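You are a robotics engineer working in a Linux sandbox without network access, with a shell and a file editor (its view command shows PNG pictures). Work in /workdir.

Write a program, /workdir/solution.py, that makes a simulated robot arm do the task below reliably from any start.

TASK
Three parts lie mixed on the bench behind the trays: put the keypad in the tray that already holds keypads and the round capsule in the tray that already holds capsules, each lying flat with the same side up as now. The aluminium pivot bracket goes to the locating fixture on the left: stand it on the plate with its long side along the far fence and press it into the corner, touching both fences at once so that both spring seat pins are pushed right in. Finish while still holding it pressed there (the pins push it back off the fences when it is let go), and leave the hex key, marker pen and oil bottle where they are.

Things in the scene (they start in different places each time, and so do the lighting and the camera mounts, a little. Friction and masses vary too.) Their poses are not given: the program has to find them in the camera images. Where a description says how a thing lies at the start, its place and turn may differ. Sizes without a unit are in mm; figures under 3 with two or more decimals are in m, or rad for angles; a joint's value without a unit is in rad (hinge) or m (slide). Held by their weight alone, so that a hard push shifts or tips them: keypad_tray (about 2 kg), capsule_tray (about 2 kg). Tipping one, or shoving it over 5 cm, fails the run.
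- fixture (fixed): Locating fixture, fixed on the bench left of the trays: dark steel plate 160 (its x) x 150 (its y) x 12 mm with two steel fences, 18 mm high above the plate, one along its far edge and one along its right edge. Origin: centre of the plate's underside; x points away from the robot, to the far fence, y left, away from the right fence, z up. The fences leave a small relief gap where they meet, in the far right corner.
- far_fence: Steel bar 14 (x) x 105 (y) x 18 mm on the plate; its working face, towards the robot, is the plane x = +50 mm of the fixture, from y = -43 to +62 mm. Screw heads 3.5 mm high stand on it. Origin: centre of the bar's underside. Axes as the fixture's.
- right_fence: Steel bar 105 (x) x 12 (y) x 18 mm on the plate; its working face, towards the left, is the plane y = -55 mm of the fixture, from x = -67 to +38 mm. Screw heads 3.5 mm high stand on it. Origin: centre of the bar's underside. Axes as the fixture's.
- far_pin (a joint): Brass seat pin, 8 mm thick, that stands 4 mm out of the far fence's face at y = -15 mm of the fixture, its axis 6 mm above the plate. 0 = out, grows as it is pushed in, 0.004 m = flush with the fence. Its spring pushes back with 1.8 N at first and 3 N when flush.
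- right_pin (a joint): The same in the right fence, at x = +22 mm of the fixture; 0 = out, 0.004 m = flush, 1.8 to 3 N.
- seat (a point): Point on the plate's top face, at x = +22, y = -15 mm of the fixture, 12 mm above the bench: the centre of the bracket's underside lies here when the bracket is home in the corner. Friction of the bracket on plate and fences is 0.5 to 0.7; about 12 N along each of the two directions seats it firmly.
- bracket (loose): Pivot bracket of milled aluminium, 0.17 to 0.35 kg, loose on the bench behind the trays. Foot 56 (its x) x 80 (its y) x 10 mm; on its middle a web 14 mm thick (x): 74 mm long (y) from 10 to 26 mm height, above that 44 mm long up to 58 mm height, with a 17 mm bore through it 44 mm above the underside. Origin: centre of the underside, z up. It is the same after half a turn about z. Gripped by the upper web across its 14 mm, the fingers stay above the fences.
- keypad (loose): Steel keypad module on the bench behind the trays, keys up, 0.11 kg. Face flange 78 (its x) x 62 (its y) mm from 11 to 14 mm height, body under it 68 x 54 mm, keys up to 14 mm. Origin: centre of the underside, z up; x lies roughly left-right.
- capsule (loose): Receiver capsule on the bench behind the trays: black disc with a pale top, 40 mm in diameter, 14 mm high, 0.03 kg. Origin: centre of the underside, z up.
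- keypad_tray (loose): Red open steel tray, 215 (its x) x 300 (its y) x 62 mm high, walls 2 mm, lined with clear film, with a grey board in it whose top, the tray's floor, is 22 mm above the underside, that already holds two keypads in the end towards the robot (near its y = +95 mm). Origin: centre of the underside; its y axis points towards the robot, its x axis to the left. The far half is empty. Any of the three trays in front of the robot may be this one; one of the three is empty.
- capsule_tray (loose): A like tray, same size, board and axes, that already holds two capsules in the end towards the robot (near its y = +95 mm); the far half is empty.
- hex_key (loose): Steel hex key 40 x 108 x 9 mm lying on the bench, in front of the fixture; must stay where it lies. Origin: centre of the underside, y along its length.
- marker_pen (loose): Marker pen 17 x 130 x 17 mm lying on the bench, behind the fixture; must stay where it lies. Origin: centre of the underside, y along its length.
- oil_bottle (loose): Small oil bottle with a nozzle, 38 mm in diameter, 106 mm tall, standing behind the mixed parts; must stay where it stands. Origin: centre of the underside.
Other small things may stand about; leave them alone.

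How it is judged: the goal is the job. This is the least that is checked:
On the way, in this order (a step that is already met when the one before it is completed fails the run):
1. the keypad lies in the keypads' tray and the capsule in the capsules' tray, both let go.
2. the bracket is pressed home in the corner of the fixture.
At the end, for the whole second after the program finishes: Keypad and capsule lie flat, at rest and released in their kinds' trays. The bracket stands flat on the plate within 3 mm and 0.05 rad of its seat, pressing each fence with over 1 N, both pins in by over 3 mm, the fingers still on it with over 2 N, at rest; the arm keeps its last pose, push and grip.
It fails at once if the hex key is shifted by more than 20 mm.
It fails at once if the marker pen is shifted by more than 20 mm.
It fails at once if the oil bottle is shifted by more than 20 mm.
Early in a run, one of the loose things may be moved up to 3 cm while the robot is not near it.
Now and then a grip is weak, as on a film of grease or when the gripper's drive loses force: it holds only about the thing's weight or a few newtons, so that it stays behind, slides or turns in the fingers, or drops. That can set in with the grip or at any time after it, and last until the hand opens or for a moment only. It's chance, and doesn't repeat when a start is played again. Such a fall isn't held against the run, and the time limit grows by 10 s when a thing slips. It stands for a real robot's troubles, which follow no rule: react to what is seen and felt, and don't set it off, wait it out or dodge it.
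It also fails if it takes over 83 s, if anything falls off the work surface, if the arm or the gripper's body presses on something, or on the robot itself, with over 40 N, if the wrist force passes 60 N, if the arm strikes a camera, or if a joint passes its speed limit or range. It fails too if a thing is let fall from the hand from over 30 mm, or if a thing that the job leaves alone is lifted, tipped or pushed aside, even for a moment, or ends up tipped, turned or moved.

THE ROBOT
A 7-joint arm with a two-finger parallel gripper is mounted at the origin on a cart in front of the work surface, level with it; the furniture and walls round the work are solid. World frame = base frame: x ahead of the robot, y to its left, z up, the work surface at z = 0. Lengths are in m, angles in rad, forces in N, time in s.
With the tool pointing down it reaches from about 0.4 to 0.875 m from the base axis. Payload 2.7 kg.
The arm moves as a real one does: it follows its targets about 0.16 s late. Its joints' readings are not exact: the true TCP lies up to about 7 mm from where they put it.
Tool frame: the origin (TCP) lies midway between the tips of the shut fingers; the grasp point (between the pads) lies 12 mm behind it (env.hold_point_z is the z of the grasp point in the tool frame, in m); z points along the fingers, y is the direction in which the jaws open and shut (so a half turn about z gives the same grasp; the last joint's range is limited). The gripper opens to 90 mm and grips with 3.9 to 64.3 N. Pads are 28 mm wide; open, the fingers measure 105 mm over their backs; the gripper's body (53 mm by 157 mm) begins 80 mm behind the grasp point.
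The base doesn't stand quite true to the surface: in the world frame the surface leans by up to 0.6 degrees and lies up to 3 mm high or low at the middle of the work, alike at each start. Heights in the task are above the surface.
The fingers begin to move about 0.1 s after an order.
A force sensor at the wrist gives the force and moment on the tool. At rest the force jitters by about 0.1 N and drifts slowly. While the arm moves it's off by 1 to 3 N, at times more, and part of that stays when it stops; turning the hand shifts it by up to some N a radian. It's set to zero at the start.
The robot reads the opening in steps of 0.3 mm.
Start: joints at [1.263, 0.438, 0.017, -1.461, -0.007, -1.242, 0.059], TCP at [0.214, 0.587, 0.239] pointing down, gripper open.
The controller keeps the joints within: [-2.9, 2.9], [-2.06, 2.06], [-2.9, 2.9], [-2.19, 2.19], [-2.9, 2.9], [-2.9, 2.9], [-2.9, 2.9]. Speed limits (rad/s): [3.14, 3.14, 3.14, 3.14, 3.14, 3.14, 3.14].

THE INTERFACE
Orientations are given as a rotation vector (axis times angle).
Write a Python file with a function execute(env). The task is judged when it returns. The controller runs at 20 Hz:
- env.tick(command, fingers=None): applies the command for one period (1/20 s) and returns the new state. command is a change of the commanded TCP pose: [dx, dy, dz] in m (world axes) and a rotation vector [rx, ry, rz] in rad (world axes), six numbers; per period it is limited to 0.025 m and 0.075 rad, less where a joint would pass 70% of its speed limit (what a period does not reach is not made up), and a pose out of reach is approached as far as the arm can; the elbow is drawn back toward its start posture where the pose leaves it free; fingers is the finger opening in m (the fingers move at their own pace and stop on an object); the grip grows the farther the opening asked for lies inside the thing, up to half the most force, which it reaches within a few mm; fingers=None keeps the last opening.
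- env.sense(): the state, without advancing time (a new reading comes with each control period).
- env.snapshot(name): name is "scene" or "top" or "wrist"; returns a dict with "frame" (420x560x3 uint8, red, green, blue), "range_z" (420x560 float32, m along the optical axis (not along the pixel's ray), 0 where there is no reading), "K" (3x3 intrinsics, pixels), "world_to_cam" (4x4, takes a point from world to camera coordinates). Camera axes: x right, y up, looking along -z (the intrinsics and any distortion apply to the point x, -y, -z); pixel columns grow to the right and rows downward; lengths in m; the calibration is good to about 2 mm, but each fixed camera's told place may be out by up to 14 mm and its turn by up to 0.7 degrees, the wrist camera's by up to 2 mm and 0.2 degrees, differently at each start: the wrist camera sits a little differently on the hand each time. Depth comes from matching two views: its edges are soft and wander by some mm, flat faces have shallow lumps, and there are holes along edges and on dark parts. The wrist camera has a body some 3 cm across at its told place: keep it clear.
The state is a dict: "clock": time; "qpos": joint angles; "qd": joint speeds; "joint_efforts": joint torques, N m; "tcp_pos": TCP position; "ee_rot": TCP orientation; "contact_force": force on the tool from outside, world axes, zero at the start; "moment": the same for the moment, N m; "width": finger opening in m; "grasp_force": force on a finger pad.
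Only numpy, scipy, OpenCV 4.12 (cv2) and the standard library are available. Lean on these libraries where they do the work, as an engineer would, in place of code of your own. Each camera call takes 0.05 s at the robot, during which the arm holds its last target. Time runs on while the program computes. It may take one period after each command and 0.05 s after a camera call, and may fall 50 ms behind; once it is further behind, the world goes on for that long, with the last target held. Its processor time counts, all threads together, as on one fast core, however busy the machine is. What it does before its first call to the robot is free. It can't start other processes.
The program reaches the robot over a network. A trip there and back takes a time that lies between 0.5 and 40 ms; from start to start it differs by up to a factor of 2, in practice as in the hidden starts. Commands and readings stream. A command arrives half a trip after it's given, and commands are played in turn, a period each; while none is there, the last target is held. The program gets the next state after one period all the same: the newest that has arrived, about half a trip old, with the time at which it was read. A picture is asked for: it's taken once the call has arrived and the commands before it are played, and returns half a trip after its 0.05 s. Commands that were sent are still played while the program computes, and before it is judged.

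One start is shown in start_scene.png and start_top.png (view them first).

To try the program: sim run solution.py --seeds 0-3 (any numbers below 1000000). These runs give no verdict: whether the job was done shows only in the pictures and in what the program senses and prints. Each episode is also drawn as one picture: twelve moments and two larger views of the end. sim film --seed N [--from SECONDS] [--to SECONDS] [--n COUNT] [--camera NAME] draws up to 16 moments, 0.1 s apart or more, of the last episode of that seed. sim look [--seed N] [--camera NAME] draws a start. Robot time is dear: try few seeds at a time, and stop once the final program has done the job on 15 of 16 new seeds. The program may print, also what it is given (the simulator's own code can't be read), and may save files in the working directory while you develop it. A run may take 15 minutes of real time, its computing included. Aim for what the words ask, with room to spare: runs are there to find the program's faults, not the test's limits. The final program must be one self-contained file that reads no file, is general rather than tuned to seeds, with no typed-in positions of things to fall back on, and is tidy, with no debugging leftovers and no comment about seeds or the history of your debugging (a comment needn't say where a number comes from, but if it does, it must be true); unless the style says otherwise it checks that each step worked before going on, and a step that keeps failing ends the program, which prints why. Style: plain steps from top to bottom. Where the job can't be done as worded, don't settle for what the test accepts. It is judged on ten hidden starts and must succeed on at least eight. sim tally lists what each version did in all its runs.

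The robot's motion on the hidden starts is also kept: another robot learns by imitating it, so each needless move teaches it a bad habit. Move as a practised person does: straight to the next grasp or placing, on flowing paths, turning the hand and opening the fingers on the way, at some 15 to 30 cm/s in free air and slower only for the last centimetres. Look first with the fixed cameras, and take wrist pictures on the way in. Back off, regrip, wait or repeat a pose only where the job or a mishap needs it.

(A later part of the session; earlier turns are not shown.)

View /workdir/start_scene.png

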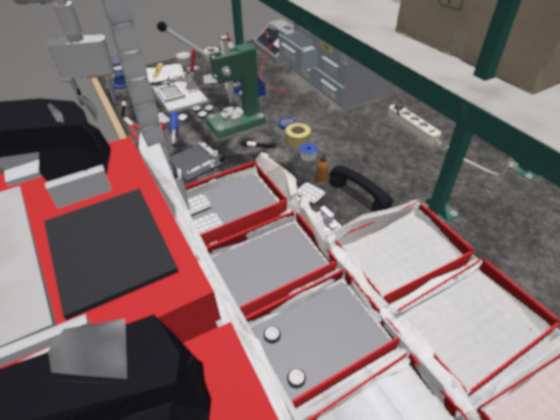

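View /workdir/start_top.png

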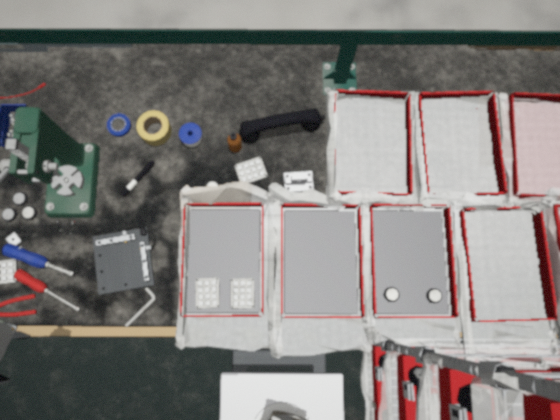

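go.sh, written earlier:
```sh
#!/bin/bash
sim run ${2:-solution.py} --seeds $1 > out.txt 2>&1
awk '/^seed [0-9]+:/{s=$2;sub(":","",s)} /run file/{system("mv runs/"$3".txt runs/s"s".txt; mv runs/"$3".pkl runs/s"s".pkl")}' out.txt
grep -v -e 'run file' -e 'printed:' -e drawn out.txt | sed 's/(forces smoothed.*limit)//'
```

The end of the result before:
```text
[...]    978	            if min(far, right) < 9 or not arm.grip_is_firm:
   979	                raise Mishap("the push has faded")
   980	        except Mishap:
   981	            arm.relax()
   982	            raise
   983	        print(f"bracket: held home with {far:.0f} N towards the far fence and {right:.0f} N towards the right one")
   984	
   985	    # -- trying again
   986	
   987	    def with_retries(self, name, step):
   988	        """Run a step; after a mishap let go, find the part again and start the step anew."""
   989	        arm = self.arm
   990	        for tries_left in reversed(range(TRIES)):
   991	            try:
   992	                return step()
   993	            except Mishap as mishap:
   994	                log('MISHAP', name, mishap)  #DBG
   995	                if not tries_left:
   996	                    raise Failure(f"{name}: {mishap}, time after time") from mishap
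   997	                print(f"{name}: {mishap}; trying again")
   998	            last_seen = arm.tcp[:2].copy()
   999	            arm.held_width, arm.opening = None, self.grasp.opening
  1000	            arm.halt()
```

```bash
cd /workdir && cat -n solution.py | sed -n 1000,1100p; cat t2.py; cat go.sh; cat runs/s104.txt; ls runs data d2; sim tally
```

View /workdir/start_top.png

```text
  1000	            arm.halt()
  1001	            arm.release(self.grasp.opening)
  1002	            arm.rise(self.bench_z(last_seen) + TRAVEL_HEIGHT)
  1003	            self.search_round(name, last_seen)
  1004	
  1005	
  1006	def execute(env):
  1007	    job = Job(env)
  1008	    global JOB; JOB = job  #DBG
  1009	    try:
  1010	        # 1. Look with the top camera, and start towards the parts.
  1011	        job.survey()
  1012	        job.set_out()
  1013	
  1014	        # 2. Keypad and capsule go to their trays; a hidden one is searched for and taken first.
  1015	        to_sort = ["keypad", "capsule"]
  1016	        while to_sort:
  1017	            unseen = [name for name in to_sort if job.parts[name] is None]
  1018	            name = job.sweep_for(unseen) if unseen else job.nearest(to_sort)
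  1019	            job.cleared.append(job.parts[name].xy[1])
  1020	            job.with_retries(name, lambda: job.put_in_tray(name))
  1021	            to_sort.remove(name)
  1022	
  1023	        # 3. The bracket goes to the fixture, and stays pressed into its corner.
  1024	        if job.parts["bracket"] is None:
  1025	            job.sweep_for(["bracket"])
  1026	        job.with_retries("bracket", job.seat_bracket)
  1027	    except Failure as failure:
  1028	        print(f"Stopped: {failure}.")
  1029	    finally: dump()  #DBG
  1030	TRACE, SHOTS, LOG, JOB = [], [], [], None  #DBG
  1031	def log(*a): LOG.append('%6.2f ' % (JOB.arm.state['clock'] if JOB else 0) + ' '.join(map(str, a)))  #DBG
  1032	def dump():  #DBG
  1033	    import pickle, os  #DBG
  1034	    pass  #DBG
  1035	    k = os.urandom(4).hex()  #DBG
  1036	    pickle.dump(dict(trace=TRACE, shots=SHOTS, bench=JOB.bench, fixture=JOB.fixture and vars(JOB.fixture), c2t=JOB.camera_to_tool), open(f'/workdir/runs/{k}.pkl', 'wb'))  #DBG
  1037	    open(f'/workdir/runs/{k}.txt', 'w').write('\n'.join(LOG) + '\n'); print('run file', k)  #DBG
from solution import *
import solution,pickle,time
ims=[]
for k in range(32):
    D=pickle.load(open(f'data/g{k}.pkl','rb'));solution.LOG.clear()
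    P=Picture(D['top']);T=find_trays(P);S=tell_trays_apart(P,T)
    J=Job.__new__(Job);J.trays=T;J.parts=dict.fromkeys(PARTS);J.look_for_unseen_parts(P);F=J.parts
    f=find_fixture(P,T[0].to_world([.05,.27]),.13,tuple(np.radians(np.arange(-36,37,6))))
    print(k,[l.split('score')[1][:5] for l in solution.LOG if 'score' in l])
    I=P.colour[...,::-1].copy()
    def draw(sh,p,c):
        q=np.c_[sh.rim(p),np.ones(len(sh.rim(p)))]@P.projection.T
        for u,v in (q[:,:2]/q[:,2:]).round().astype(int): cv2.circle(I,(u,v),0,c)
    for t_ in T: draw(TRAY,t_,(255,0,0))
    draw(TRAY,T[S['keypad']],(0,255,0));draw(TRAY,T[S['capsule']],(0,255,255))
    if f: draw(PLATE,f,(0,255,0))
    for n,c in zip(F,((0,255,0),(0,255,255),(255,0,255))):
        if F[n]: draw(PARTS[n],F[n],c)
    ims.append(I[130:340,80:480])
cv2.imwrite('a.png',np.vstack([np.hstack(ims[i:i+4]) for i in range(0,32,4)]))
for k in range(5):
    D=pickle.load(open(f'd2/g{k}.pkl','rb'));b=Picture(D['w'][1]).bench
    for n in PARTS:
      solution.LOG.clear()
      for i in range(2,8): find_part(Picture(D['w'][i],b),n,np.array([.68,.06]),(.09,.22),least=9)
      print(k,n,[l.split('score')[1] for l in solution.LOG])
#!/bin/bash
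sim run ${2:-solution.py} --seeds $1 > out.txt 2>&1
awk '/^seed [0-9]+:/{s=$2;sub(":","",s)} /run file/{system("mv runs/"$3".txt runs/s"s".txt; mv runs/"$3".pkl runs/s"s".pkl")}' out.txt
grep -v -e 'run file' -e 'printed:' -e drawn out.txt | sed 's/(forces smoothed.*limit)//'
  0.00    fixture score 0.73
  0.00    find bracket support 0.0 score 0.60 [0.669 0.114]
  0.00      -> [0.6687 0.1133] 0.052 -0.0098
  0.00    find keypad support 0.0 score 0.62 [0.66  0.234]
  0.00      -> [0.6575 0.2326] 0.245 -0.0089
  0.00    find capsule support 0.0 score 0.38 [ 0.639 -0.075]
  0.00 trays [array([0.438, 0.174]), array([ 0.438, -0.09 ]), array([ 0.408, -0.336])] {'keypad': 0, 'capsule': 2}
  1.55   picture [0.393 0.394 0.22 ]
  1.55    fixture score 0.78
  1.55      -> [0.5036 0.418 ] -0.1658 -0.1655 0.0078 4889
  3.13   picture [0.671 0.098 0.198]
  3.13    find capsule support 0.0 score 0.31 [0.771 0.143]
  3.56   picture [0.712 0.035 0.193]
  3.56    find capsule support 0.0 score 0.34 [0.78  0.149]
  3.94   picture [ 0.716 -0.033  0.192]
  3.94    find capsule support 0.0 score 0.91 [ 0.645 -0.103]
  3.94      -> [ 0.6446 -0.105 ] 0.0 0.0054
  3.94 pick capsule
  3.94    grasp0 [ 0.6446 -0.105 ] 0.17 0.04 0.06 room 0.0185
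  4.53   picture [ 0.679 -0.111  0.165]
  4.53    find capsule support 0.0 score 0.93 [ 0.645 -0.105]
  4.53      -> [ 0.6444 -0.1061] 0.0 0.0048
  4.53    tray score 0.29 [ 0.48  -0.105] [24. -8.]
  4.53    grasp [ 0.6444 -0.1061] 0.17 0.04 0.06 room 0.0183
d2:
g0.pkl
g1.pkl
g2.pkl
g3.pkl
g4.pkl

data:
g0.pkl
g1.pkl
g10.pkl
g11.pkl
g12.pkl
g13.pkl
g14.pkl
g15.pkl
g16.pkl
g17.pkl
g18.pkl
g19.pkl
g2.pkl
g20.pkl
g21.pkl
g22.pkl
g23.pkl
g24.pkl
g25.pkl
g26.pkl
g27.pkl
g28.pkl
g29.pkl
g3.pkl
g30.pkl
g31.pkl
g4.pkl
g5.pkl
g6.pkl
g7.pkl
g8.pkl
g9.pkl

runs:
2.pkl
2.txt
s10.pkl
s10.txt
s100.pkl
s100.txt
s101.pkl
s101.txt
s102.pkl
s102.txt
s103.pkl
s103.txt
s104.pkl
s104.txt
s105.pkl
s105.txt
s106.pkl
s106.txt
s107.pkl
s107.txt
s20.pkl
s20.txt
s21.pkl
s21.txt
s22.pkl
s22.txt
s23.pkl
s23.txt
s24.pkl
s24.txt
s5.pkl
s5.txt
s6.pkl
s6.txt
s7.pkl
s7.txt
s8.pkl
s8.txt
s9.pkl
s9.txt
versions 1-4: 39 runs
version 5, solution.py: 2 runs, on seeds 3-4; peak wrist force 25 N, highest fall 0 mm, largest shift of a thing to be left alone 0 mm
version 6, solution.py: 4 runs, on seeds 0-2,16; peak wrist force 29 N, highest fall 0 mm, largest shift of a thing to be left alone 0 mm
version 7, solution.py: 6 runs, on seeds 5-10; peak wrist force 25 N, highest fall 1 mm, largest shift of a thing to be left alone 0 mm
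version 8, solution.py: 4 runs, on seeds 6-9; peak wrist force 34 N, highest fall 0 mm, largest shift of a thing to be left alone 0 mm
version 9, inj.py: 1 runs, on seeds 20; peak wrist force 26 N, highest fall 115 mm, largest shift of a thing to be left alone 0 mm
version 10, inj.py: 1 runs, on seeds 21; peak wrist force 28 N, highest fall 0 mm, largest shift of a thing to be left alone 0 mm
version 11, inj.py: 1 runs, on seeds 22; peak wrist force 14 N, highest fall 64 mm, largest shift of a thing to be left alone 0 mm
version 12, inj.py: 1 runs, on seeds 5; peak wrist force 36 N, highest fall 50 mm, largest shift of a thing to be left alone 6 mm
version 13, inj.py: 1 runs, on seeds 23; peak wrist force 15 N, highest fall 38 mm, largest shift of a thing to be left alone 0 mm
version 14, inj.py: 1 runs, on seeds 24; peak wrist force 28 N, highest fall 64 mm, largest shift of a thing to be left alone 0 mm
version 15, solution.py: 8 runs, on seeds 100-107; peak wrist force 71 N, highest fall 0 mm, largest shift of a thing to be left alone 9 mm
version 16, solution.py as it stands: 1 runs, on seeds 104; peak wrist force 71 N, highest fall 0 mm, largest shift of a thing to be left alone 0 mm
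```

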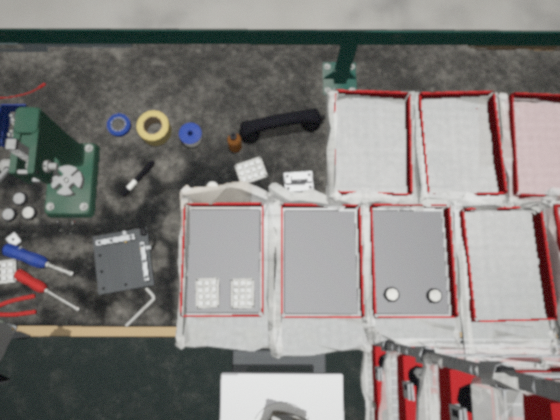

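```bash
cd /workdir && sim tally --help; sim --help; cat out.txt; ls -t pics | head -20; ls -t /tmp/bash_jobs.*/ | head -30; grep -l "seed 10[0-7]:" /tmp/bash_jobs.*/*/stdout | xargs grep -h -A3 "seed 10[0-7]:" | cut -c1-400
```

```text
usage: sim tally [-h] [program]

positional arguments:
  program

options:
  -h, --help  show this help message and exit
usage: sim [-h] {run,look,film,tally} ...

positional arguments:
  {run,look,film,tally}

options:
  -h, --help            show this help message and exit
seed 104: stopped at 5.63 s: the force at the wrist passed 60 N (5.63 s, 0.11 s of it while the program computed)
  peaks (forces smoothed over 0.04 s; joint_speed as a share of its limit): {'wrist_N': 71.05, 'joint_speed': 0.34}
  printed:
    Stopped: the hand has run into something.
    run file 310a6c1b
seed 104 drawn, picture: /workdir/pics/film_70_104.png
1 run
film_70_104.png
part_0_104.png
film_69_107.png
film_69_106.png
film_69_105.png
film_69_104.png
film_69_103.png
film_69_102.png
film_69_101.png
film_69_100.png
film_61_24.png
film_60_23.png
film_59_5.png
film_58_22.png
film_57_21.png
film_56_20.png
film_55_9.png
film_55_8.png
film_55_7.png
film_55_6.png
32182ee7e378
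seed 104: stopped at 5.63 s: the force at the wrist passed 60 N (5.63 s, 0.11 s of it while the program computed)
  peaks (forces smoothed over 0.04 s; joint_speed as a share of its limit): {'wrist_N': 71.05, 'joint_speed': 0.34}
  printed:
    Stopped: the hand has run into something.
```

```bash
cd /workdir && for s in 100 101 102 103 105 106 107; do echo == $s; grep -E "grasp |bottle|pick|MISHAP|set down|grip " runs/s$s.txt; done; cat tr.py
```

```text
== 100
  3.65 pick capsule
  4.13    bottle [0.7732 0.0446] [0.772  0.0373] 6
  4.13    grasp [ 0.6545 -0.0582] 1.22 0.04 0.06 room 0.038
  5.47    grip 0.039 32.2 [ 0.6549 -0.0571  0.0088] [-0.8 -0.4  3.4]
  8.75    set down 0.3 [ 0.01668132  0.03241319 -0.16216129] [-0.7  1.9  9.5]
  9.58 pick keypad
 11.28    bottle [0.772  0.0373] [0.7716 0.0372] 4
 11.28    grasp [0.6884 0.0834] 1.73 0.062 0.082 room 0.023
 11.68    grasp [0.6888 0.0833] 1.72 0.062 0.082 room 0.0227
 13.01    grip 0.0614 32.1 [0.6892 0.0835 0.0098] [ 1.3  0.8 -0.5]
 16.19    set down -0.8 [ 1.21669373  0.81101392 -0.76104587] [ 0.7  3.3 13. ]
 17.02 pick bracket
 18.23    bottle [0.7716 0.0372] [0.7725 0.038 ] 6
 18.23    grasp [0.6667 0.1852] 1.54 0.014 0.034 room 0.0373
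 18.61    grasp [0.667  0.1855] 1.54 0.014 0.034 room 0.0376
 19.85    grip 0.014 32.1 [0.6676 0.1864 0.0307] [0.4 1.1 1. ]
 22.97    set down 0.3 [ 0.3176871   0.22633124 -2.65067133] [-0.7  0.   4.4]
== 101
  2.96 pick capsule
  3.39    bottle [0.7723 0.1709] [0.7697 0.1709] 5
  3.39    grasp [0.6969 0.0816] 1.22 0.04 0.06 room 0.0323
  4.67    grip 0.039 32.2 [0.6974 0.0819 0.0118] [-1.2  0.2  4.1]
  7.86    set down -1.3 [-0.67206066  0.33349586 -0.44832274] [-1.4  1.6 12.3]
  8.68 pick keypad
  9.88    grasp [0.6578 0.1677] 0.18 0.078 0.09 room 0.0317
 10.17    bottle [0.7697 0.1709] [0.7699 0.1704] 6
 10.17    grasp [0.6585 0.1681] 0.19 0.078 0.09 room 0.0317
 11.45    grip 0.0774 32.1 [0.6592 0.1687 0.0115] [1.3 0.3 7.9]
 15.62    set down -1.2 [ 2.97891863 -0.12777414 -0.76713731] [1.6 2.3 8.4]
 16.46 pick bracket
 17.76    grasp [ 0.6864 -0.0302] 1.49 0.014 0.034 room 0.0805
 18.14    grasp [ 0.6874 -0.0292] 1.5 0.014 0.034 room 0.0817
 19.38    grip 0.014 32.1 [ 0.6875 -0.0291  0.0314] [-0.9 -0.2  3.2]
 23.09    set down 0.4 [-1.43713102 -0.91980364 -1.42447263] [-3.3 -1.7  8.2]
== 102
  1.67 pick keypad
  2.84    bottle [0.7685 0.1179] [0.7682 0.1129] 5
  2.84    grasp [0.6609 0.0919] 1.27 0.062 0.082 room 0.0222
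  3.17    bottle [0.7682 0.1129] [0.7683 0.1126] 4
  3.17    grasp [0.66   0.0914] 1.27 0.062 0.082 room 0.0226
  4.51    grip 0.0614 32.1 [0.6604 0.0919 0.0077] [-1.1  0.1  5.4]
  7.34    set down -0.7 [-0.0138467   0.28664247 -0.98841645] [-1.1  0.8 11.3]
  8.18 pick capsule
  9.32    bottle [0.7683 0.1126] [0.7696 0.112 ] 7
  9.32    grasp [ 0.6988 -0.0638] 1.27 0.04 0.06 room 1.0
  9.65    grasp [ 0.7017 -0.0648] 1.27 0.04 0.06 room 0.0784
 10.98    grip 0.0393 32.2 [ 0.7022 -0.0645  0.0077] [-0.7  0.7  3.6]
 13.97    set down -1.0 [-0.31675193  0.25186192 -0.10911195] [-1.4  1.4 12.9]
 14.80 pick bracket
 16.15    grasp [0.6609 0.2281] 1.73 0.014 0.034 room 0.0515
 16.53    grasp [0.6612 0.2277] 1.72 0.014 0.034 room 0.0479
 17.76    grip 0.014 32.1 [0.662  0.2279 0.0301] [ 0.2  0.1 -0.6]
 20.73    set down 0.3 [-0.27125252 -0.02099839 -2.56594454] [-1.2 -0.2  3.9]
== 103
  1.88 pick capsule
  2.48    bottle [0.7929 0.1703] [0.7968 0.1725] 4
  2.48    grasp [0.6737 0.2386] 1.22 0.04 0.06 room 0.0412
  2.88    bottle [0.7968 0.1725] [0.7962 0.1719] 3
  2.88    grasp [0.6768 0.2383] 1.22 0.04 0.06 room 0.0403
  4.27    grip 0.039 32.2 [0.6773 0.2388 0.0125] [-1.2 -0.   5.2]
  7.36    set down -1.4 [ 0.31365506  0.14375356 -0.3105352 ] [-1.8  2.1 13.3]
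  8.21 pick keypad
  9.16    bottle [0.7962 0.1719] [0.7963 0.1709] 7
  9.16    grasp [ 0.6861 -0.0268] 1.56 0.062 0.082 room 0.0342
  9.55    grasp [ 0.6864 -0.0273] 1.54 0.062 0.082 room 0.0342
 10.94    grip 0.0614 32.1 [ 0.687  -0.027   0.0114] [-1.   1.   3.1]
 14.53    set down -1.2 [-0.23965255  0.64453539 -1.33013959] [-0.7  2.6  7.6]
 15.38 pick bracket
 17.13    grasp [0.6967 0.112 ] 1.52 0.014 0.034 room 0.0327
 17.57    bottle [0.7963 0.1709] [0.797  0.1707] 4
 17.57    grasp [0.6974 0.1123] 1.51 0.014 0.034 room 0.033
 18.82    grip 0.014 32.1 [0.6983 0.1123 0.0331] [ 0.4  0.6 -1.3]
 22.26    set down 0.3 [-0.33384663  1.23072508 -2.23823334] [-2.4  0.3  7.9]
== 105
  1.69 pick capsule
  2.48    bottle [0.7757 0.1506] [0.7735 0.1489] 4
  2.48    grasp [0.6864 0.2039] 1.22 0.04 0.06 room 0.0121
  2.81    bottle [0.7735 0.1489] [0.7724 0.1492] 6
  2.81    grasp [0.6875 0.205 ] 1.48 0.04 0.06 room 0.0149
  4.44    grip 0.039 32.2 [0.6881 0.2055 0.0108] [-1.  -0.1  1.1]
  7.28    set down -0.7 [-0.66944243  0.05637837 -0.22141776] [-3.   0.1 11.6]
  8.11 pick keypad
  8.76    bottle [0.7724 0.1492] [0.7737 0.1512] 3
  8.76    grasp [0.6758 0.0836] 1.56 0.062 0.082 room 0.024
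  9.14    bottle [0.7737 0.1512] [0.7722 0.1502] 6
  9.14    grasp [0.6738 0.0824] 1.47 0.062 0.082 room 0.0211
 10.47    grip 0.0614 32.1 [0.6741 0.0833 0.0098] [-0.9  0.5  1.8]
 13.56    set down -0.6 [-0.80435984  0.07807481 -0.97052791] [-2.4  1.2 11.1]
 14.39 pick bracket
 14.99    grasp [ 0.6757 -0.087 ] 1.55 0.014 0.034 room 0.038
 15.32    grasp [ 0.6755 -0.0871] 1.54 0.014 0.034 room 0.038
 16.56    grip 0.014 32.1 [ 0.6761 -0.0867  0.0296] [-1.7  0.5  2.3]
 20.57    set down 0.3 [-1.1282167  -0.25804369 -2.33832764] [-2.1 -0.9  4.2]
== 106
  1.99 pick keypad
  2.52    grasp [0.6775 0.1928] 1.75 0.062 0.082 room 0.013
  2.95    grasp [0.6748 0.1923] 1.76 0.062 0.082 room 0.0139
  4.23    grip 0.0614 32.2 [0.6754 0.1928 0.0119] [-2.1 -0.7  2.9]
  8.47    set down -0.9 [-1.32046235 -0.3834066  -0.79368484] [-2.1  1.2  7.1]
  9.29 pick capsule
 10.54    grasp [ 0.6694 -0.0353] 1.76 0.04 0.06 room 0.0334
 10.93    grasp [ 0.6699 -0.0345] 1.76 0.04 0.06 room 0.0339
 12.26    grip 0.039 32.2 [ 0.6707 -0.0344  0.0105] [-1.6 -0.8  0.1]
 15.88    set down -7.1 [-1.62790598 -0.62752961  0.57820257] [-3.   0.1 12.2]
 16.72 pick bracket
 17.27    bottle [0.7643 0.1593] [0.7655 0.1588] 7
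 17.27    grasp [0.6749 0.082 ] 1.63 0.014 0.034 room 0.0391
 17.65    bottle [0.7655 0.1588] [0.764  0.1586] 6
 17.65    grasp [0.6823 0.0594] 1.59 0.014 0.034 room 0.043
 19.02    grip 0.014 32.1 [0.683  0.0598 0.0312] [-2.4 -0.4  2.9]
 22.44    set down 0.3 [-1.39174188 -0.51018278 -3.09746825] [-1.9 -1.   3.6]
== 107
  3.31 pick capsule
  3.79    bottle [0.8054 0.1591] [0.8066 0.1581] 8
  3.79    grasp [0.6641 0.0294] 1.22 0.04 0.06 room 0.0237
  5.08    grip 0.039 32.2 [0.6645 0.0306 0.0095] [0.2 0.9 2.8]
  7.91    set down -0.1 [ 0.72826361  0.26354533 -0.32853014] [-0.5  1.  11.8]
  8.74 pick keypad
  9.74    bottle [0.8066 0.1581] [0.8061 0.159 ] 8
  9.74    grasp [ 0.7164 -0.0723] 1.75 0.078 0.09 room 0.0559
 10.18    grasp [ 0.708  -0.0819] 1.74 0.062 0.082 room 0.0689
 11.51    grip 0.0614 32.1 [ 0.7086 -0.0816  0.0093] [1.5 1.4 0.2]
 14.44    set down -0.1 [ 1.24020885  1.53727938 -1.0637095 ] [-0.7  3.9 14.2]
 15.28 pick bracket
 16.68    bottle [0.8061 0.159 ] [0.8059 0.1604] 5
 16.68    grasp [0.6815 0.2279] 1.6 0.014 0.034 room 0.0529
 17.01    grasp [0.6819 0.2277] 1.57 0.014 0.034 room 0.0537
 18.24    grip 0.014 32.1 [0.6823 0.2286 0.0312] [0.7 0.8 1.1]
 21.21    set down -0.1 [ 1.24166305  1.3143196  -2.52458233] [-0.2  0.2  6.6]
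import pickle,sys,numpy as np,cv2
from scipy.spatial.transform import Rotation as R
k=sys.argv[1];D=pickle.load(open(f'runs/{k}.pkl','rb'));T=D['trace']
t=np.array([s['clock'] for _,_,s in T]);p=np.array([s['tcp_pos'] for _,_,s in T]);F=np.array([s['contact_force'] for _,_,s in T])
if len(sys.argv)>2:
    a,b,st=map(float,sys.argv[2:5])
    for c,y,s in [x for x in T if a<=x[2]['clock']<=b][::int(st)]:
        e=(R.from_rotvec(s['ee_rot'])*R.from_euler('xz',[np.pi,y]).inv()).as_rotvec()
        print('%.2f'%s['clock'],(s['tcp_pos']*1e3).round(1),((c-s['tcp_pos'])*1e3).round(1),'rot',(e*1e3).round(1),s['contact_force'].round(1),s['moment'].round(2),round(s['width'],4),round(s['grasp_force'],1))
I=np.full((750,1800,3),255,'u1');X=lambda t_:(t_/t[-1]*1790).astype(int)
dt=np.maximum(np.diff(t),1e-3);v=np.linalg.norm(np.diff(p,axis=0),axis=1)/dt
def pl(tt,y,y0,sc,c): cv2.polylines(I,[np.c_[X(tt),y0-y*sc].astype('i4')],False,c,1,cv2.LINE_AA);cv2.line(I,(0,y0),(1800,y0),(200,200,200))
pl(t[1:],v,250,700,(0,0,0));pl(t,p[:,2],480,900,(255,0,0));pl(t,np.array([s['width'] for _,_,s in T]),480,900,(0,150,0));pl(t,np.array([y for _,y,_ in T]),480,100,(0,150,255))
for i,c in enumerate([(0,0,255),(0,150,0),(255,0,0)]): pl(t,F[:,i],650,5,c)
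for s,c in D['shots']: cv2.line(I,(int(X(np.array(c))),0),(int(X(np.array(c))),30),(0,0,255))
for x in range(int(t[-1])+1): cv2.putText(I,str(x),(int(X(np.array(x))),745),0,.4,(0,0,0))
cv2.imwrite('tr.png',I)
print('gaps',[(round(float(a),2),round(float(d),2)) for a,d in zip(t,dt) if d>.07])
W=[s['frame'][:310,:,::-1] for s,_ in D['shots']];W+=[W[0]*0]*(-len(W)%4)
cv2.imwrite('sh.png',cv2.resize(np.vstack([np.hstack(W[i:i+4]) for i in range(0,len(W),4)]),None,fx=.8,fy=.8,interpolation=cv2.INTER_AREA))
cv2.imwrite('last.png',cv2.resize(D['shots'][-1][0]['frame'][80:310,130:430,::-1],None,fx=3,fy=3,interpolation=cv2.INTER_CUBIC))
```

View /workdir/pics/film_69_106.png

```bash
cd /workdir && cat runs/s106.txt | grep -v push; python3 tr.py s106 >/dev/null
```

View /workdir/tr.png

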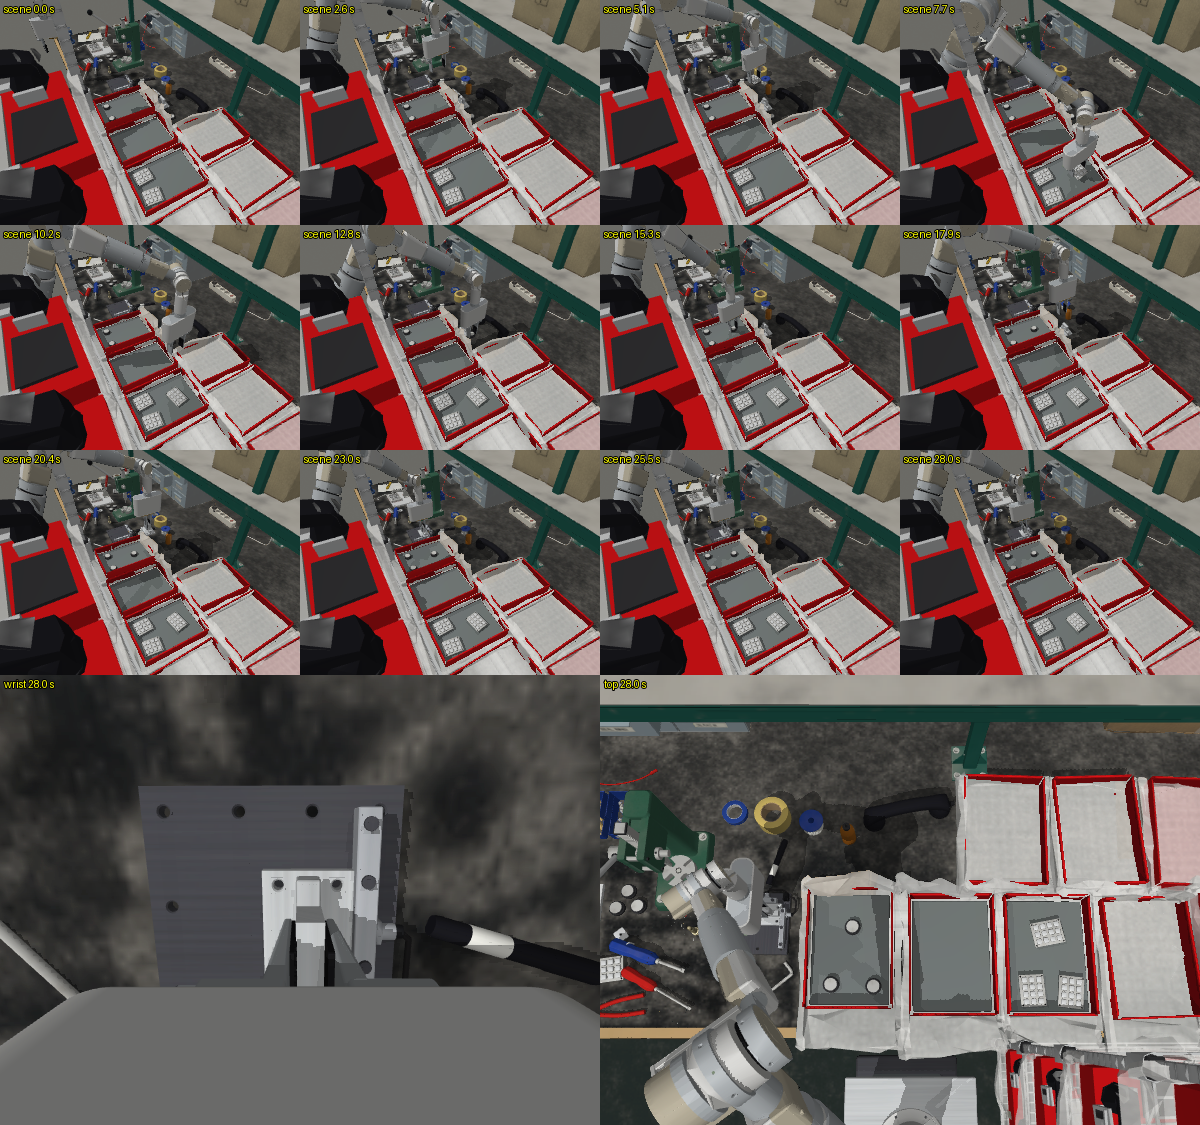

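```text
  0.00    fixture score 0.59
  0.00    find bracket support 0.0 score 0.40 [0.669 0.072]
  0.00      -> [0.6738 0.0727] 0.061 -0.0042
  0.00    find keypad support 0.0 score 0.46 [0.669 0.183]
  0.00      -> [0.667  0.1833] 0.165 -0.0047
  0.00    find capsule support 0.0 score 0.64 [ 0.666 -0.039]
  0.00      -> [ 0.6647 -0.0389] 0.0 -0.0046
  0.00 trays [array([0.45 , 0.138]), array([ 0.444, -0.114]), array([ 0.438, -0.348])] {'keypad': 2, 'capsule': 0}
  1.99   picture [0.489 0.34  0.212]
  1.99    fixture score 0.83
  1.99      -> [0.5333 0.3842] -0.018 -0.0193 0.0072 4063
  1.99 pick keypad
  1.99    grasp0 [0.668  0.1926] 1.74 0.062 0.082 room 0.0154
  2.52   picture [0.584 0.262 0.194]
  2.52    find keypad support 0.0 score 0.40 [0.677 0.196]
  2.52      -> [0.6775 0.1928] 0.179 0.0067
  2.52    grasp [0.6775 0.1928] 1.75 0.062 0.082 room 0.013
  2.95   picture [0.654 0.21  0.172]
  2.95    find keypad support 0.0 score 0.94 [0.677 0.19 ]
  2.95      -> [0.6748 0.1923] 0.189 0.0066
  2.95    tray score 0.58 [0.455 0.147] [4. 0.]
  2.95    grasp [0.6748 0.1923] 1.76 0.062 0.082 room 0.0139
  4.23    grip 0.0614 32.2 [0.6754 0.1928 0.0119] [-2.1 -0.7  2.9]
  7.03   picture [ 0.503 -0.308  0.142]
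  7.03    tray score 0.67 [ 0.443 -0.351] [  4. -12.]
  8.47    set down -0.9 [-1.32046235 -0.3834066  -0.79368484] [-2.1  1.2  7.1]
  8.72   picture [ 0.498 -0.35   0.031]
  8.72    find keypad support 0.022 score 0.60 [ 0.501 -0.345]
  8.72      -> [ 0.4996 -0.3503] 0.197 0.0258
  9.29 pick capsule
  9.29    grasp0 [ 0.6657 -0.0296] 1.76 0.04 0.06 room 0.0298
 10.54   picture [ 0.614 -0.128  0.17 ]
 10.54    find capsule support 0.0 score 1.00 [ 0.669 -0.036]
 10.54      -> [ 0.6694 -0.0353] 0.0 0.0047
 10.54    grasp [ 0.6694 -0.0353] 1.76 0.04 0.06 room 0.0334
 10.93   picture [ 0.654 -0.061  0.167]
 10.93    find capsule support 0.0 score 1.00 [ 0.669 -0.035]
 10.93      -> [ 0.6699 -0.0345] -0.0 0.0053
 10.93    tray score 0.53 [ 0.445 -0.109] [ 0. -4.]
 10.93    grasp [ 0.6699 -0.0345] 1.76 0.04 0.06 room 0.0339
 12.26    grip 0.039 32.2 [ 0.6707 -0.0344  0.0105] [-1.6 -0.8  0.1]
 13.86   picture [0.532 0.124 0.141]
 13.86    tray score 0.88 [0.459 0.143] [ 4. -4.]
 15.88    set down -7.1 [-1.62790598 -0.62752961  0.57820257] [-3.   0.1 12.2]
 16.13   picture [0.513 0.143 0.026]
 16.13    find capsule support 0.022 score 0.78 [0.52  0.149]
 16.13      -> [0.5198 0.1465] -0.0 0.0276
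 16.72 pick bracket
 16.72    grasp0 [0.6749 0.082 ] 1.63 0.014 0.034 room 0.0391
 17.27   picture [0.573 0.125 0.166]
 17.27    find bracket support 0.0 score 0.32 [0.678 0.067]
 17.27    bottle [0.7643 0.1593] [0.7655 0.1588] 7
 17.27    grasp [0.6749 0.082 ] 1.63 0.014 0.034 room 0.0391
 17.65   picture [0.644 0.093 0.165]
 17.65    find bracket support 0.0 score 0.56 [0.678 0.061]
 17.65      -> [0.6823 0.0594] 0.021 0.0059
 17.65    tray score 0.62 [0.463 0.151] [4. 8.]
 17.65    bottle [0.7655 0.1588] [0.764  0.1586] 6
 17.65    grasp [0.6823 0.0594] 1.59 0.014 0.034 room 0.043
 19.02    grip 0.014 32.1 [0.683  0.0598 0.0312] [-2.4 -0.4  2.9]
 19.02   picture [0.683 0.06  0.031]
 19.02    sit [-0.0001  0.0252  0.0162] 0.0253
 20.86   picture [0.582 0.29  0.163]
 20.86    fixture score 0.81
 20.86      -> [0.5332 0.384 ] -0.0184 -0.0202 0.0071 2923
 20.86    sit [-0.0005  0.0254  0.0357] 0.0253
 22.44    set down 0.3 [-1.39174188 -0.51018278 -3.09746825] [-1.9 -1.   3.6]
 25.99   picture [0.555 0.37  0.045]
 25.99    sit [-0.0004  0.0252  0.018 ] 0.0253
```

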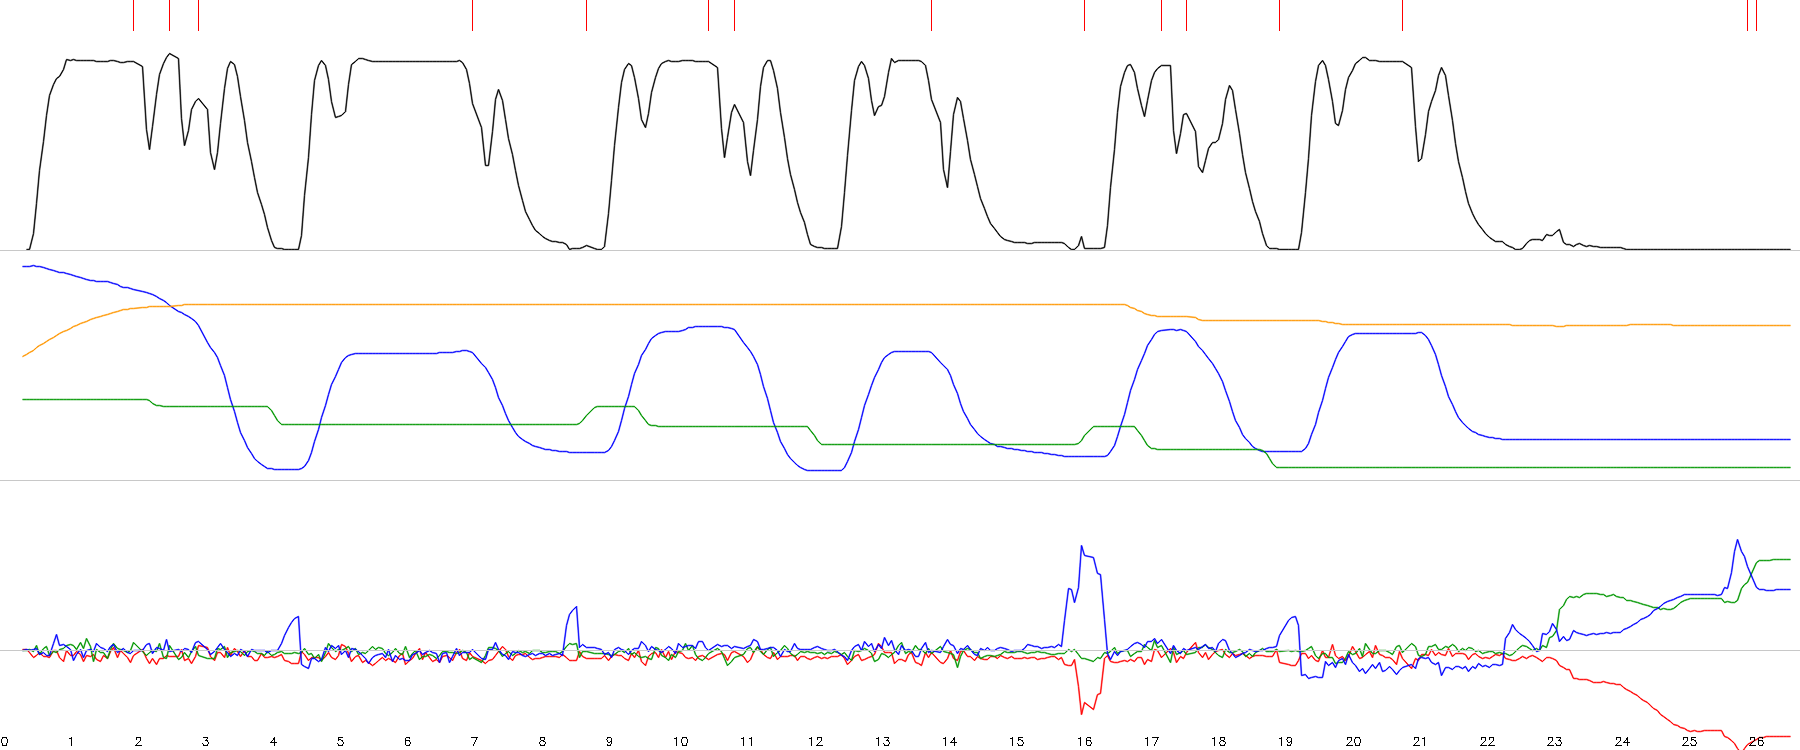

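```bash
cd /workdir && sim film --help; for s in 100 101 102 103 105 106 107; do sim film --seed $s --camera top --n 2; done
```

```text
usage: sim film [-h] [--seed SEED] [--from START] [--to STOP] [--n N]
                [--camera CAMERA]

options:
  -h, --help       show this help message and exit
  --seed SEED
  --from START
  --to STOP
  --n N
  --camera CAMERA
picture: /workdir/pics/part_1_100.png
picture: /workdir/pics/part_2_101.png
picture: /workdir/pics/part_3_102.png
picture: /workdir/pics/part_4_103.png
picture: /workdir/pics/part_5_105.png
picture: /workdir/pics/part_6_106.png
picture: /workdir/pics/part_7_107.png
```

```bash
cd /workdir && python3 -c "
import cv2,numpy as np,glob
o=[]
for i,s in enumerate([100,101,102,103,105,106,107]):
    I=cv2.imread(f'pics/part_{i+1}_{s}.png');print(I.shape)
    h,w=I.shape[:2]
    a,b=I[:,:w//2],I[:,w//2:w//2*2]
    o.append(np.hstack([a,cv2.absdiff(a,b)]))
o.append(o[0]*0)
cv2.imwrite('a.png',np.vstack([np.hstack(o[i:i+2]) for i in range(0,8,2)]))
"
```

View /workdir/a.png

```text
(450, 1200, 3)
(450, 1200, 3)
(450, 1200, 3)
(450, 1200, 3)
(450, 1200, 3)
(450, 1200, 3)
(450, 1200, 3)
```

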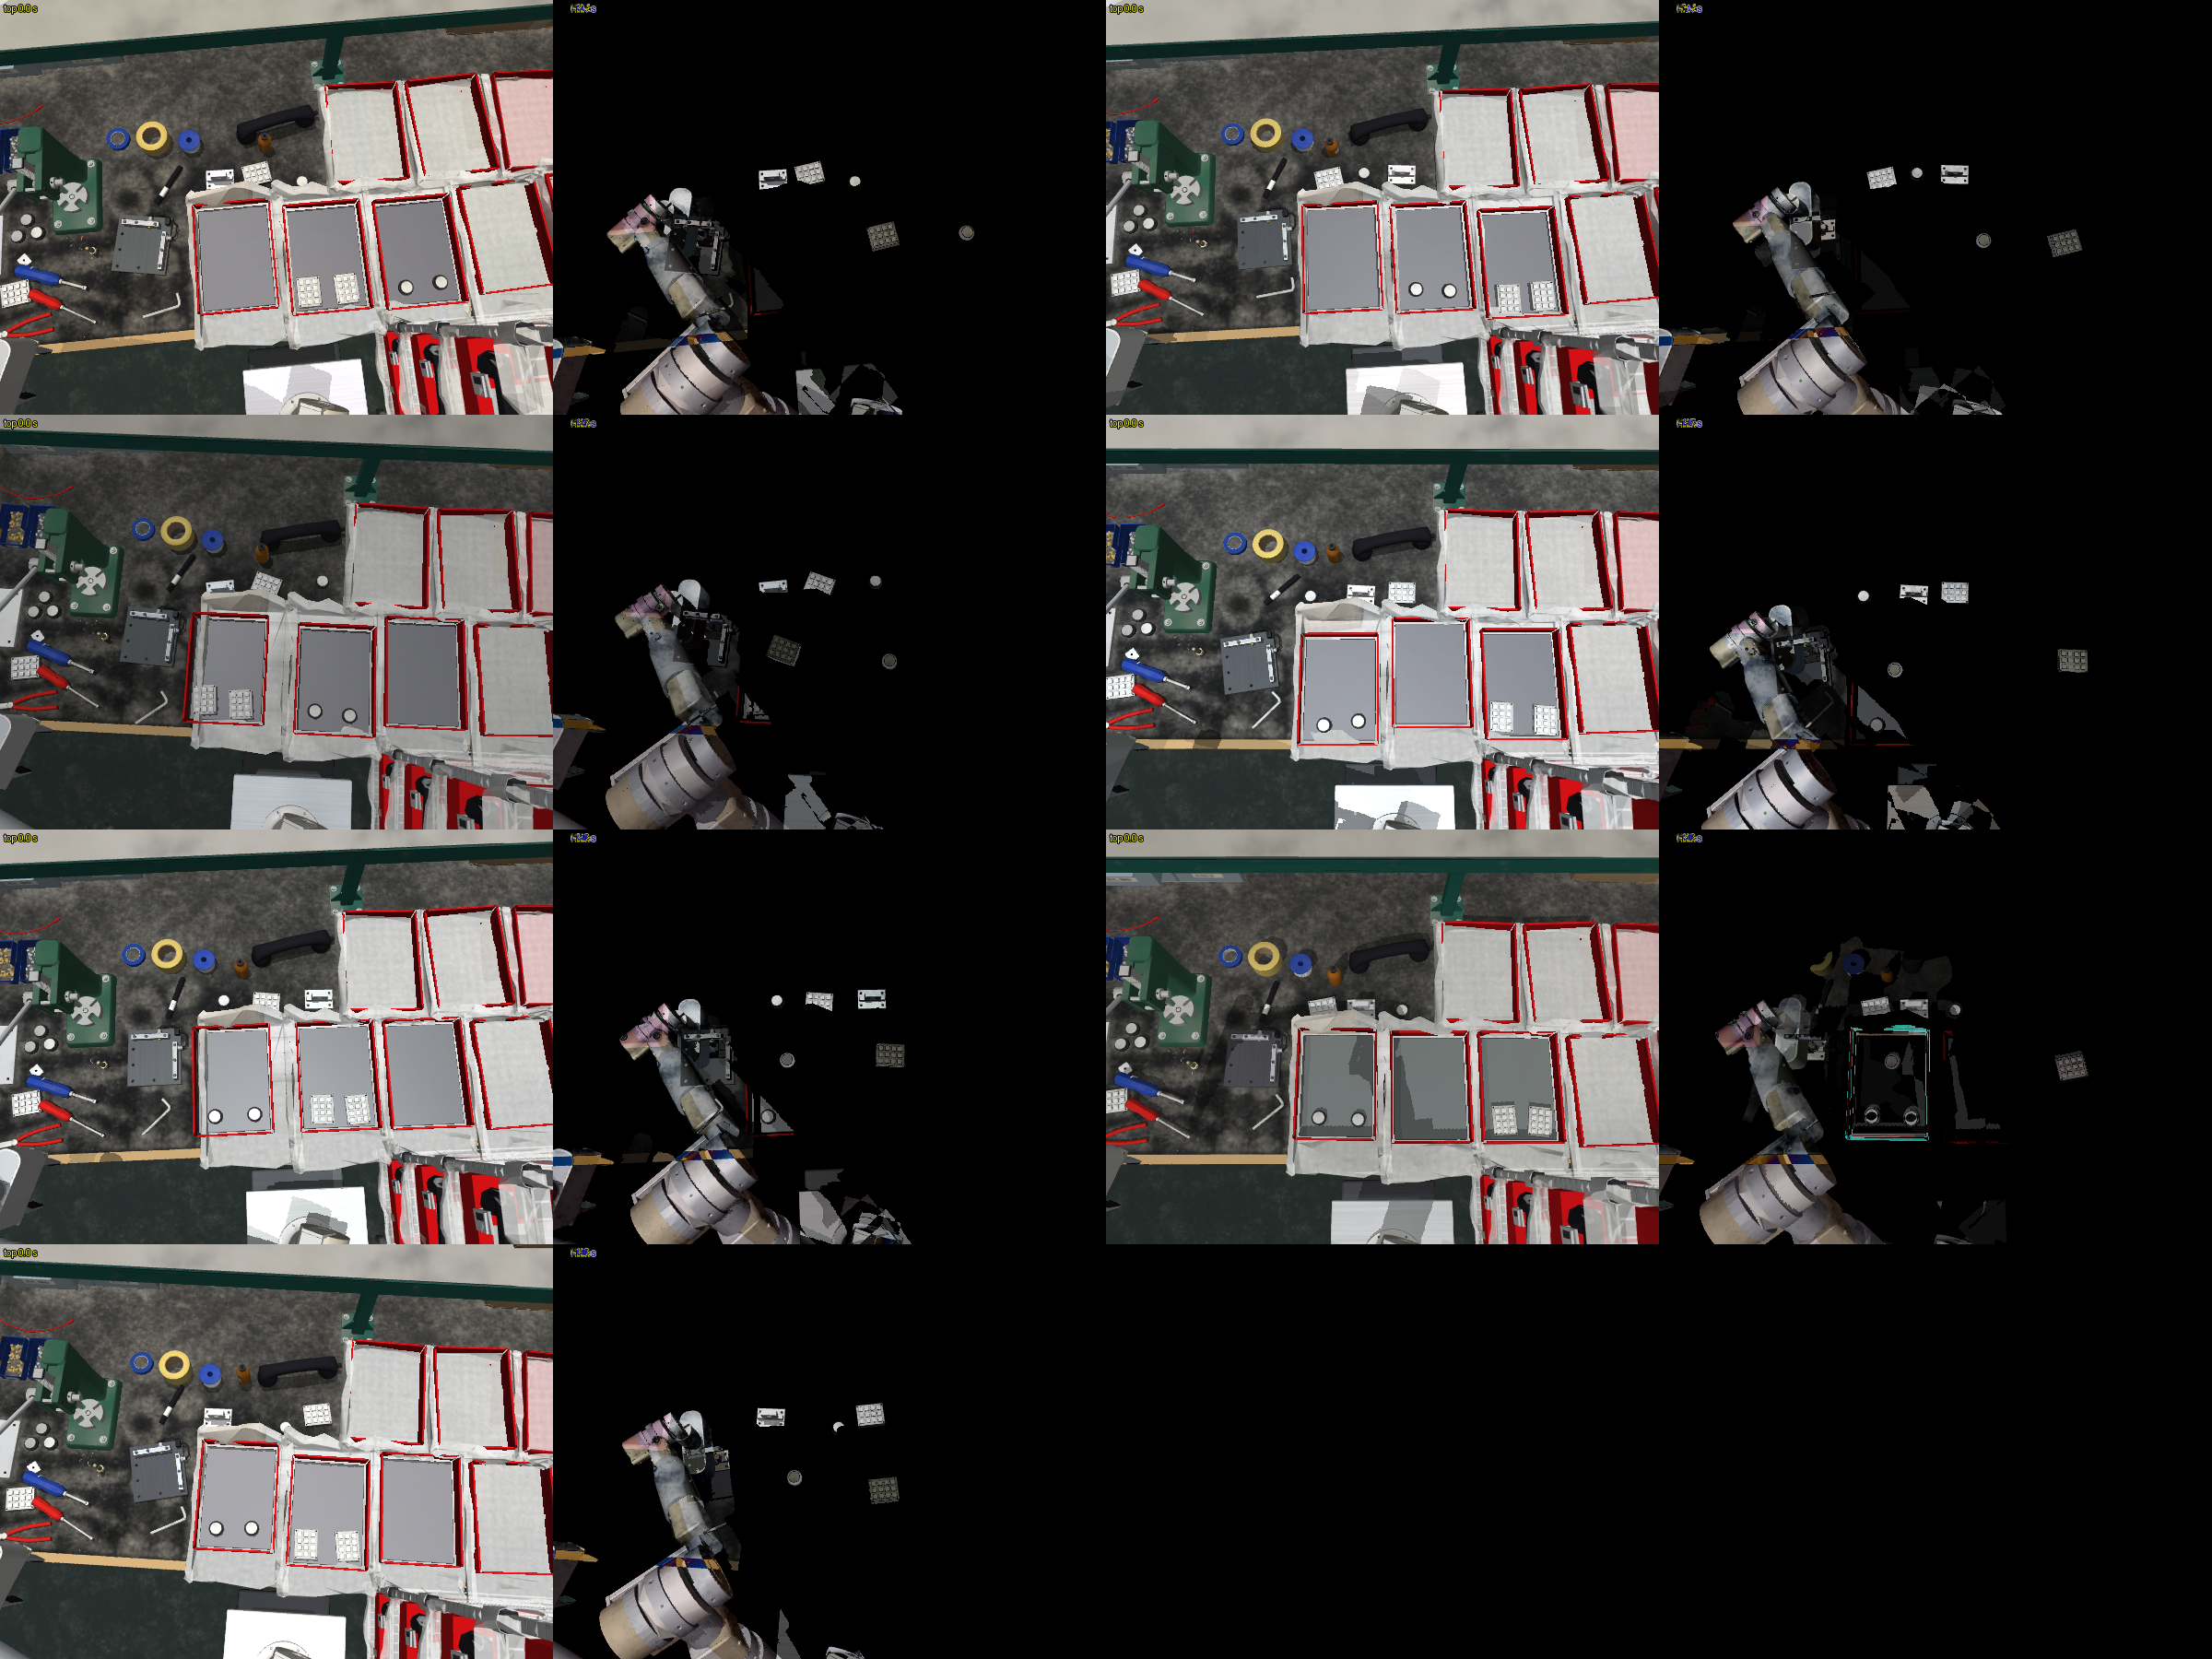

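```bash
cd /workdir && sim film --seed 106 --camera top --n 16; python3 tr.py s106 15.2 16.8 1
```

```text
picture: /workdir/pics/part_8_106.png
15.23 [514.3 143.8  32.6] [-0.3 -0.4 -2.8] rot [ 0.1 -0.2 -0.1] [-1.4 -0.5  0.3] [-0.02  0.04 -0.04] 0.0396 4.9
15.28 [514.3 143.7  32.1] [-0.3 -0.4 -2.8] rot [ 0.1 -0.2 -0.1] [-1.7 -0.6  1.1] [-0.03  0.05 -0.04] 0.0396 4.9
15.33 [514.3 143.7  31.6] [-0.3 -0.4 -2.9] rot [ 0.1 -0.2 -0.1] [-1.5 -0.5  0.9] [-0.02  0.06 -0.04] 0.0399 4.9
15.38 [514.3 143.7  31.1] [-0.3 -0.4 -2.8] rot [ 0.1 -0.2 -0.1] [-1.5 -0.5  0.7] [-0.02  0.06 -0.04] 0.0399 4.9
15.43 [514.3 143.7  30.6] [-0.3 -0.4 -2.8] rot [ 0.1 -0.2 -0. ] [-1.9 -0.4  0.7] [-0.03  0.05 -0.04] 0.0399 4.9
15.48 [514.3 143.7  30. ] [-0.3 -0.4 -2.8] rot [ 0.1 -0.2 -0. ] [-1.8 -0.6  0.4] [-0.01  0.05 -0.04] 0.0399 4.9
15.53 [514.3 143.7  29.5] [-0.3 -0.4 -2.8] rot [ 0.1 -0.2 -0. ] [-1.8 -0.5  0.6] [-0.01  0.03 -0.04] 0.0399 4.9
15.58 [514.3 143.7  29. ] [-0.3 -0.4 -2.8] rot [ 0.1 -0.2 -0. ] [-1.5 -0.6  0.5] [-0.02  0.03 -0.05] 0.0399 4.9
15.63 [514.3 143.7  28.5] [-0.3 -0.4 -2.8] rot [ 0.1 -0.2 -0. ] [-1.3 -0.9  0.7] [-0.02  0.03 -0.04] 0.0399 4.9
15.68 [514.4 143.7  28. ] [-0.3 -0.4 -2.8] rot [ 0.1 -0.2 -0. ] [-1.3 -1.   0.6] [-0.02  0.01 -0.04] 0.0399 4.9
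15.73 [514.3 143.8  27.5] [-0.3 -0.4 -2.7] rot [ 0.1 -0.2 -0. ] [-1.8 -0.6  1. ] [-0.02  0.01 -0.04] 0.0399 4.9
15.78 [514.4 143.8  27. ] [-0.3 -0.4 -2.7] rot [ 0.1 -0.2 -0. ] [-1.5 -0.7  0.7] [-0.    0.   -0.04] 0.0399 4.9
15.83 [514.4 143.7  26.5] [-0.3 -0.4 -2.8] rot [ 0.1 -0.2 -0. ] [-2.9 -0.7  5.8] [-0.    0.05 -0.04] 0.0399 7.7
15.88 [514.6 143.8  26.5] [-0.5 -0.4 -0.5] rot [ 0.1 -0.7  0.2] [-3.   0.1 12.2] [ 0.13  0.2  -0.03] 0.0393 35.8
15.93 [514.6 143.8  26.5] [-0.5 -0.4 -0.4] rot [ 0.1 -0.9  0.2] [-3.1 -0.2 12. ] [ 0.1   0.23 -0.03] 0.0393 35.8
15.98 [514.5 143.8  26.5] [-0.5 -0.4 -0.5] rot [ 0.2 -1.1  0.3] [-1.9  0.1  9.6] [ 0.13 -0.01 -0.03] 0.0393 35.2
16.03 [514.2 143.7  26.4] [-0.1 -0.4 -0.4] rot [ 0.  -0.5  0.3] [-7.2 -1.  12.5] [-0.01  0.89 -0.01] 0.0402 6.2
16.08 [513.2 143.5  26.4] [ 0.8 -0.2 -0.4] rot [-0.3  1.8 -0.3] [-13.   -1.6  20.9] [-0.15  1.91 -0.01] 0.0439 10.5
16.13 [513.2 143.4  26.5] [ 0.9 -0.1 -0.4] rot [-0.5  1.8 -0.3] [-10.6  -1.6  18.8] [-0.15  1.46 -0.  ] 0.0495 9.2
16.27 [513.  143.2  26.5] [1.  0.2 1.8] rot [-0.8  1.9 -0.1] [-11.8  -2.3  18.6] [-0.26  1.64  0.  ] 0.0591 9.1
16.32 [513.1 143.2  26.5] [0.9 0.1 6.3] rot [-0.7  1.6 -0.1] [-8.8 -1.6 15.4] [-0.1   1.13  0.02] 0.0597 7.6
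16.37 [513.  143.2  26.5] [ 1.   0.2 13. ] rot [-0.8  1.8 -0.1] [-8.8 -1.8 15.1] [-0.12  1.09  0.01] 0.0599 7.4
16.42 [512.9 143.2  26.6] [ 1.2  0.2 21.9] rot [-1.1  2.2  0.1] [-1.6 -0.5  6.1] [ 0.11 -0.1   0.  ] 0.0599 3.1
16.47 [511.5 142.7  27.7] [ 2.5  0.6 32.1] rot [-2.3  5.5  0.2] [-1.1 -0.8 -0.7] [-0.01 -0.05 -0.04] 0.0599 0.0
16.52 [509.  141.9  31.3] [ 5.   1.5 42. ] rot [-4.5 11.9  0.1] [-2.3 -0.4 -1.8] [-0.03  0.05 -0.04] 0.0599 0.0
16.57 [508.3 141.5  38.4] [ 5.8  1.8 48.4] rot [-5.3 14.2  0. ] [-2.5  0.5 -0.4] [-0.03  0.03 -0.04] 0.0599 0.0
16.62 [508.7 141.7  48.2] [ 5.3  1.7 52.1] rot [-5.2 13.7 -0.1] [-2.6 -0.7 -1.2] [-0.01  0.01 -0.03] 0.0599 0.0
16.67 [509.4 141.9  59.9] [ 4.7  1.4 53.9] rot [-4.7 12.7 -0.1] [-2.3 -0.4 -0.4] [-0.01  0.02 -0.04] 0.0599 0.0
16.72 [509.9 142.2  72.5] [ 4.1  1.2 53.9] rot [-4.1 11.7 -0.1] [-2.  -0.2 -0.2] [-0.01  0.02 -0.04] 0.0599 0.0
16.77 [510.4 142.4  85.7] [ 5.8  0.1 51.2] rot [-3.4 10.9 10. ] [-2.4 -0.2  0. ] [-0.    0.02 -0.04] 0.0599 0.0
gaps [(1.99, 0.13), (2.52, 0.12), (2.95, 0.13), (7.03, 0.13), (8.72, 0.12), (10.54, 0.13), (10.93, 0.13), (13.86, 0.12), (16.13, 0.13), (17.27, 0.13), (17.65, 0.12), (19.02, 0.13), (20.86, 0.13), (25.99, 0.12)]
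```

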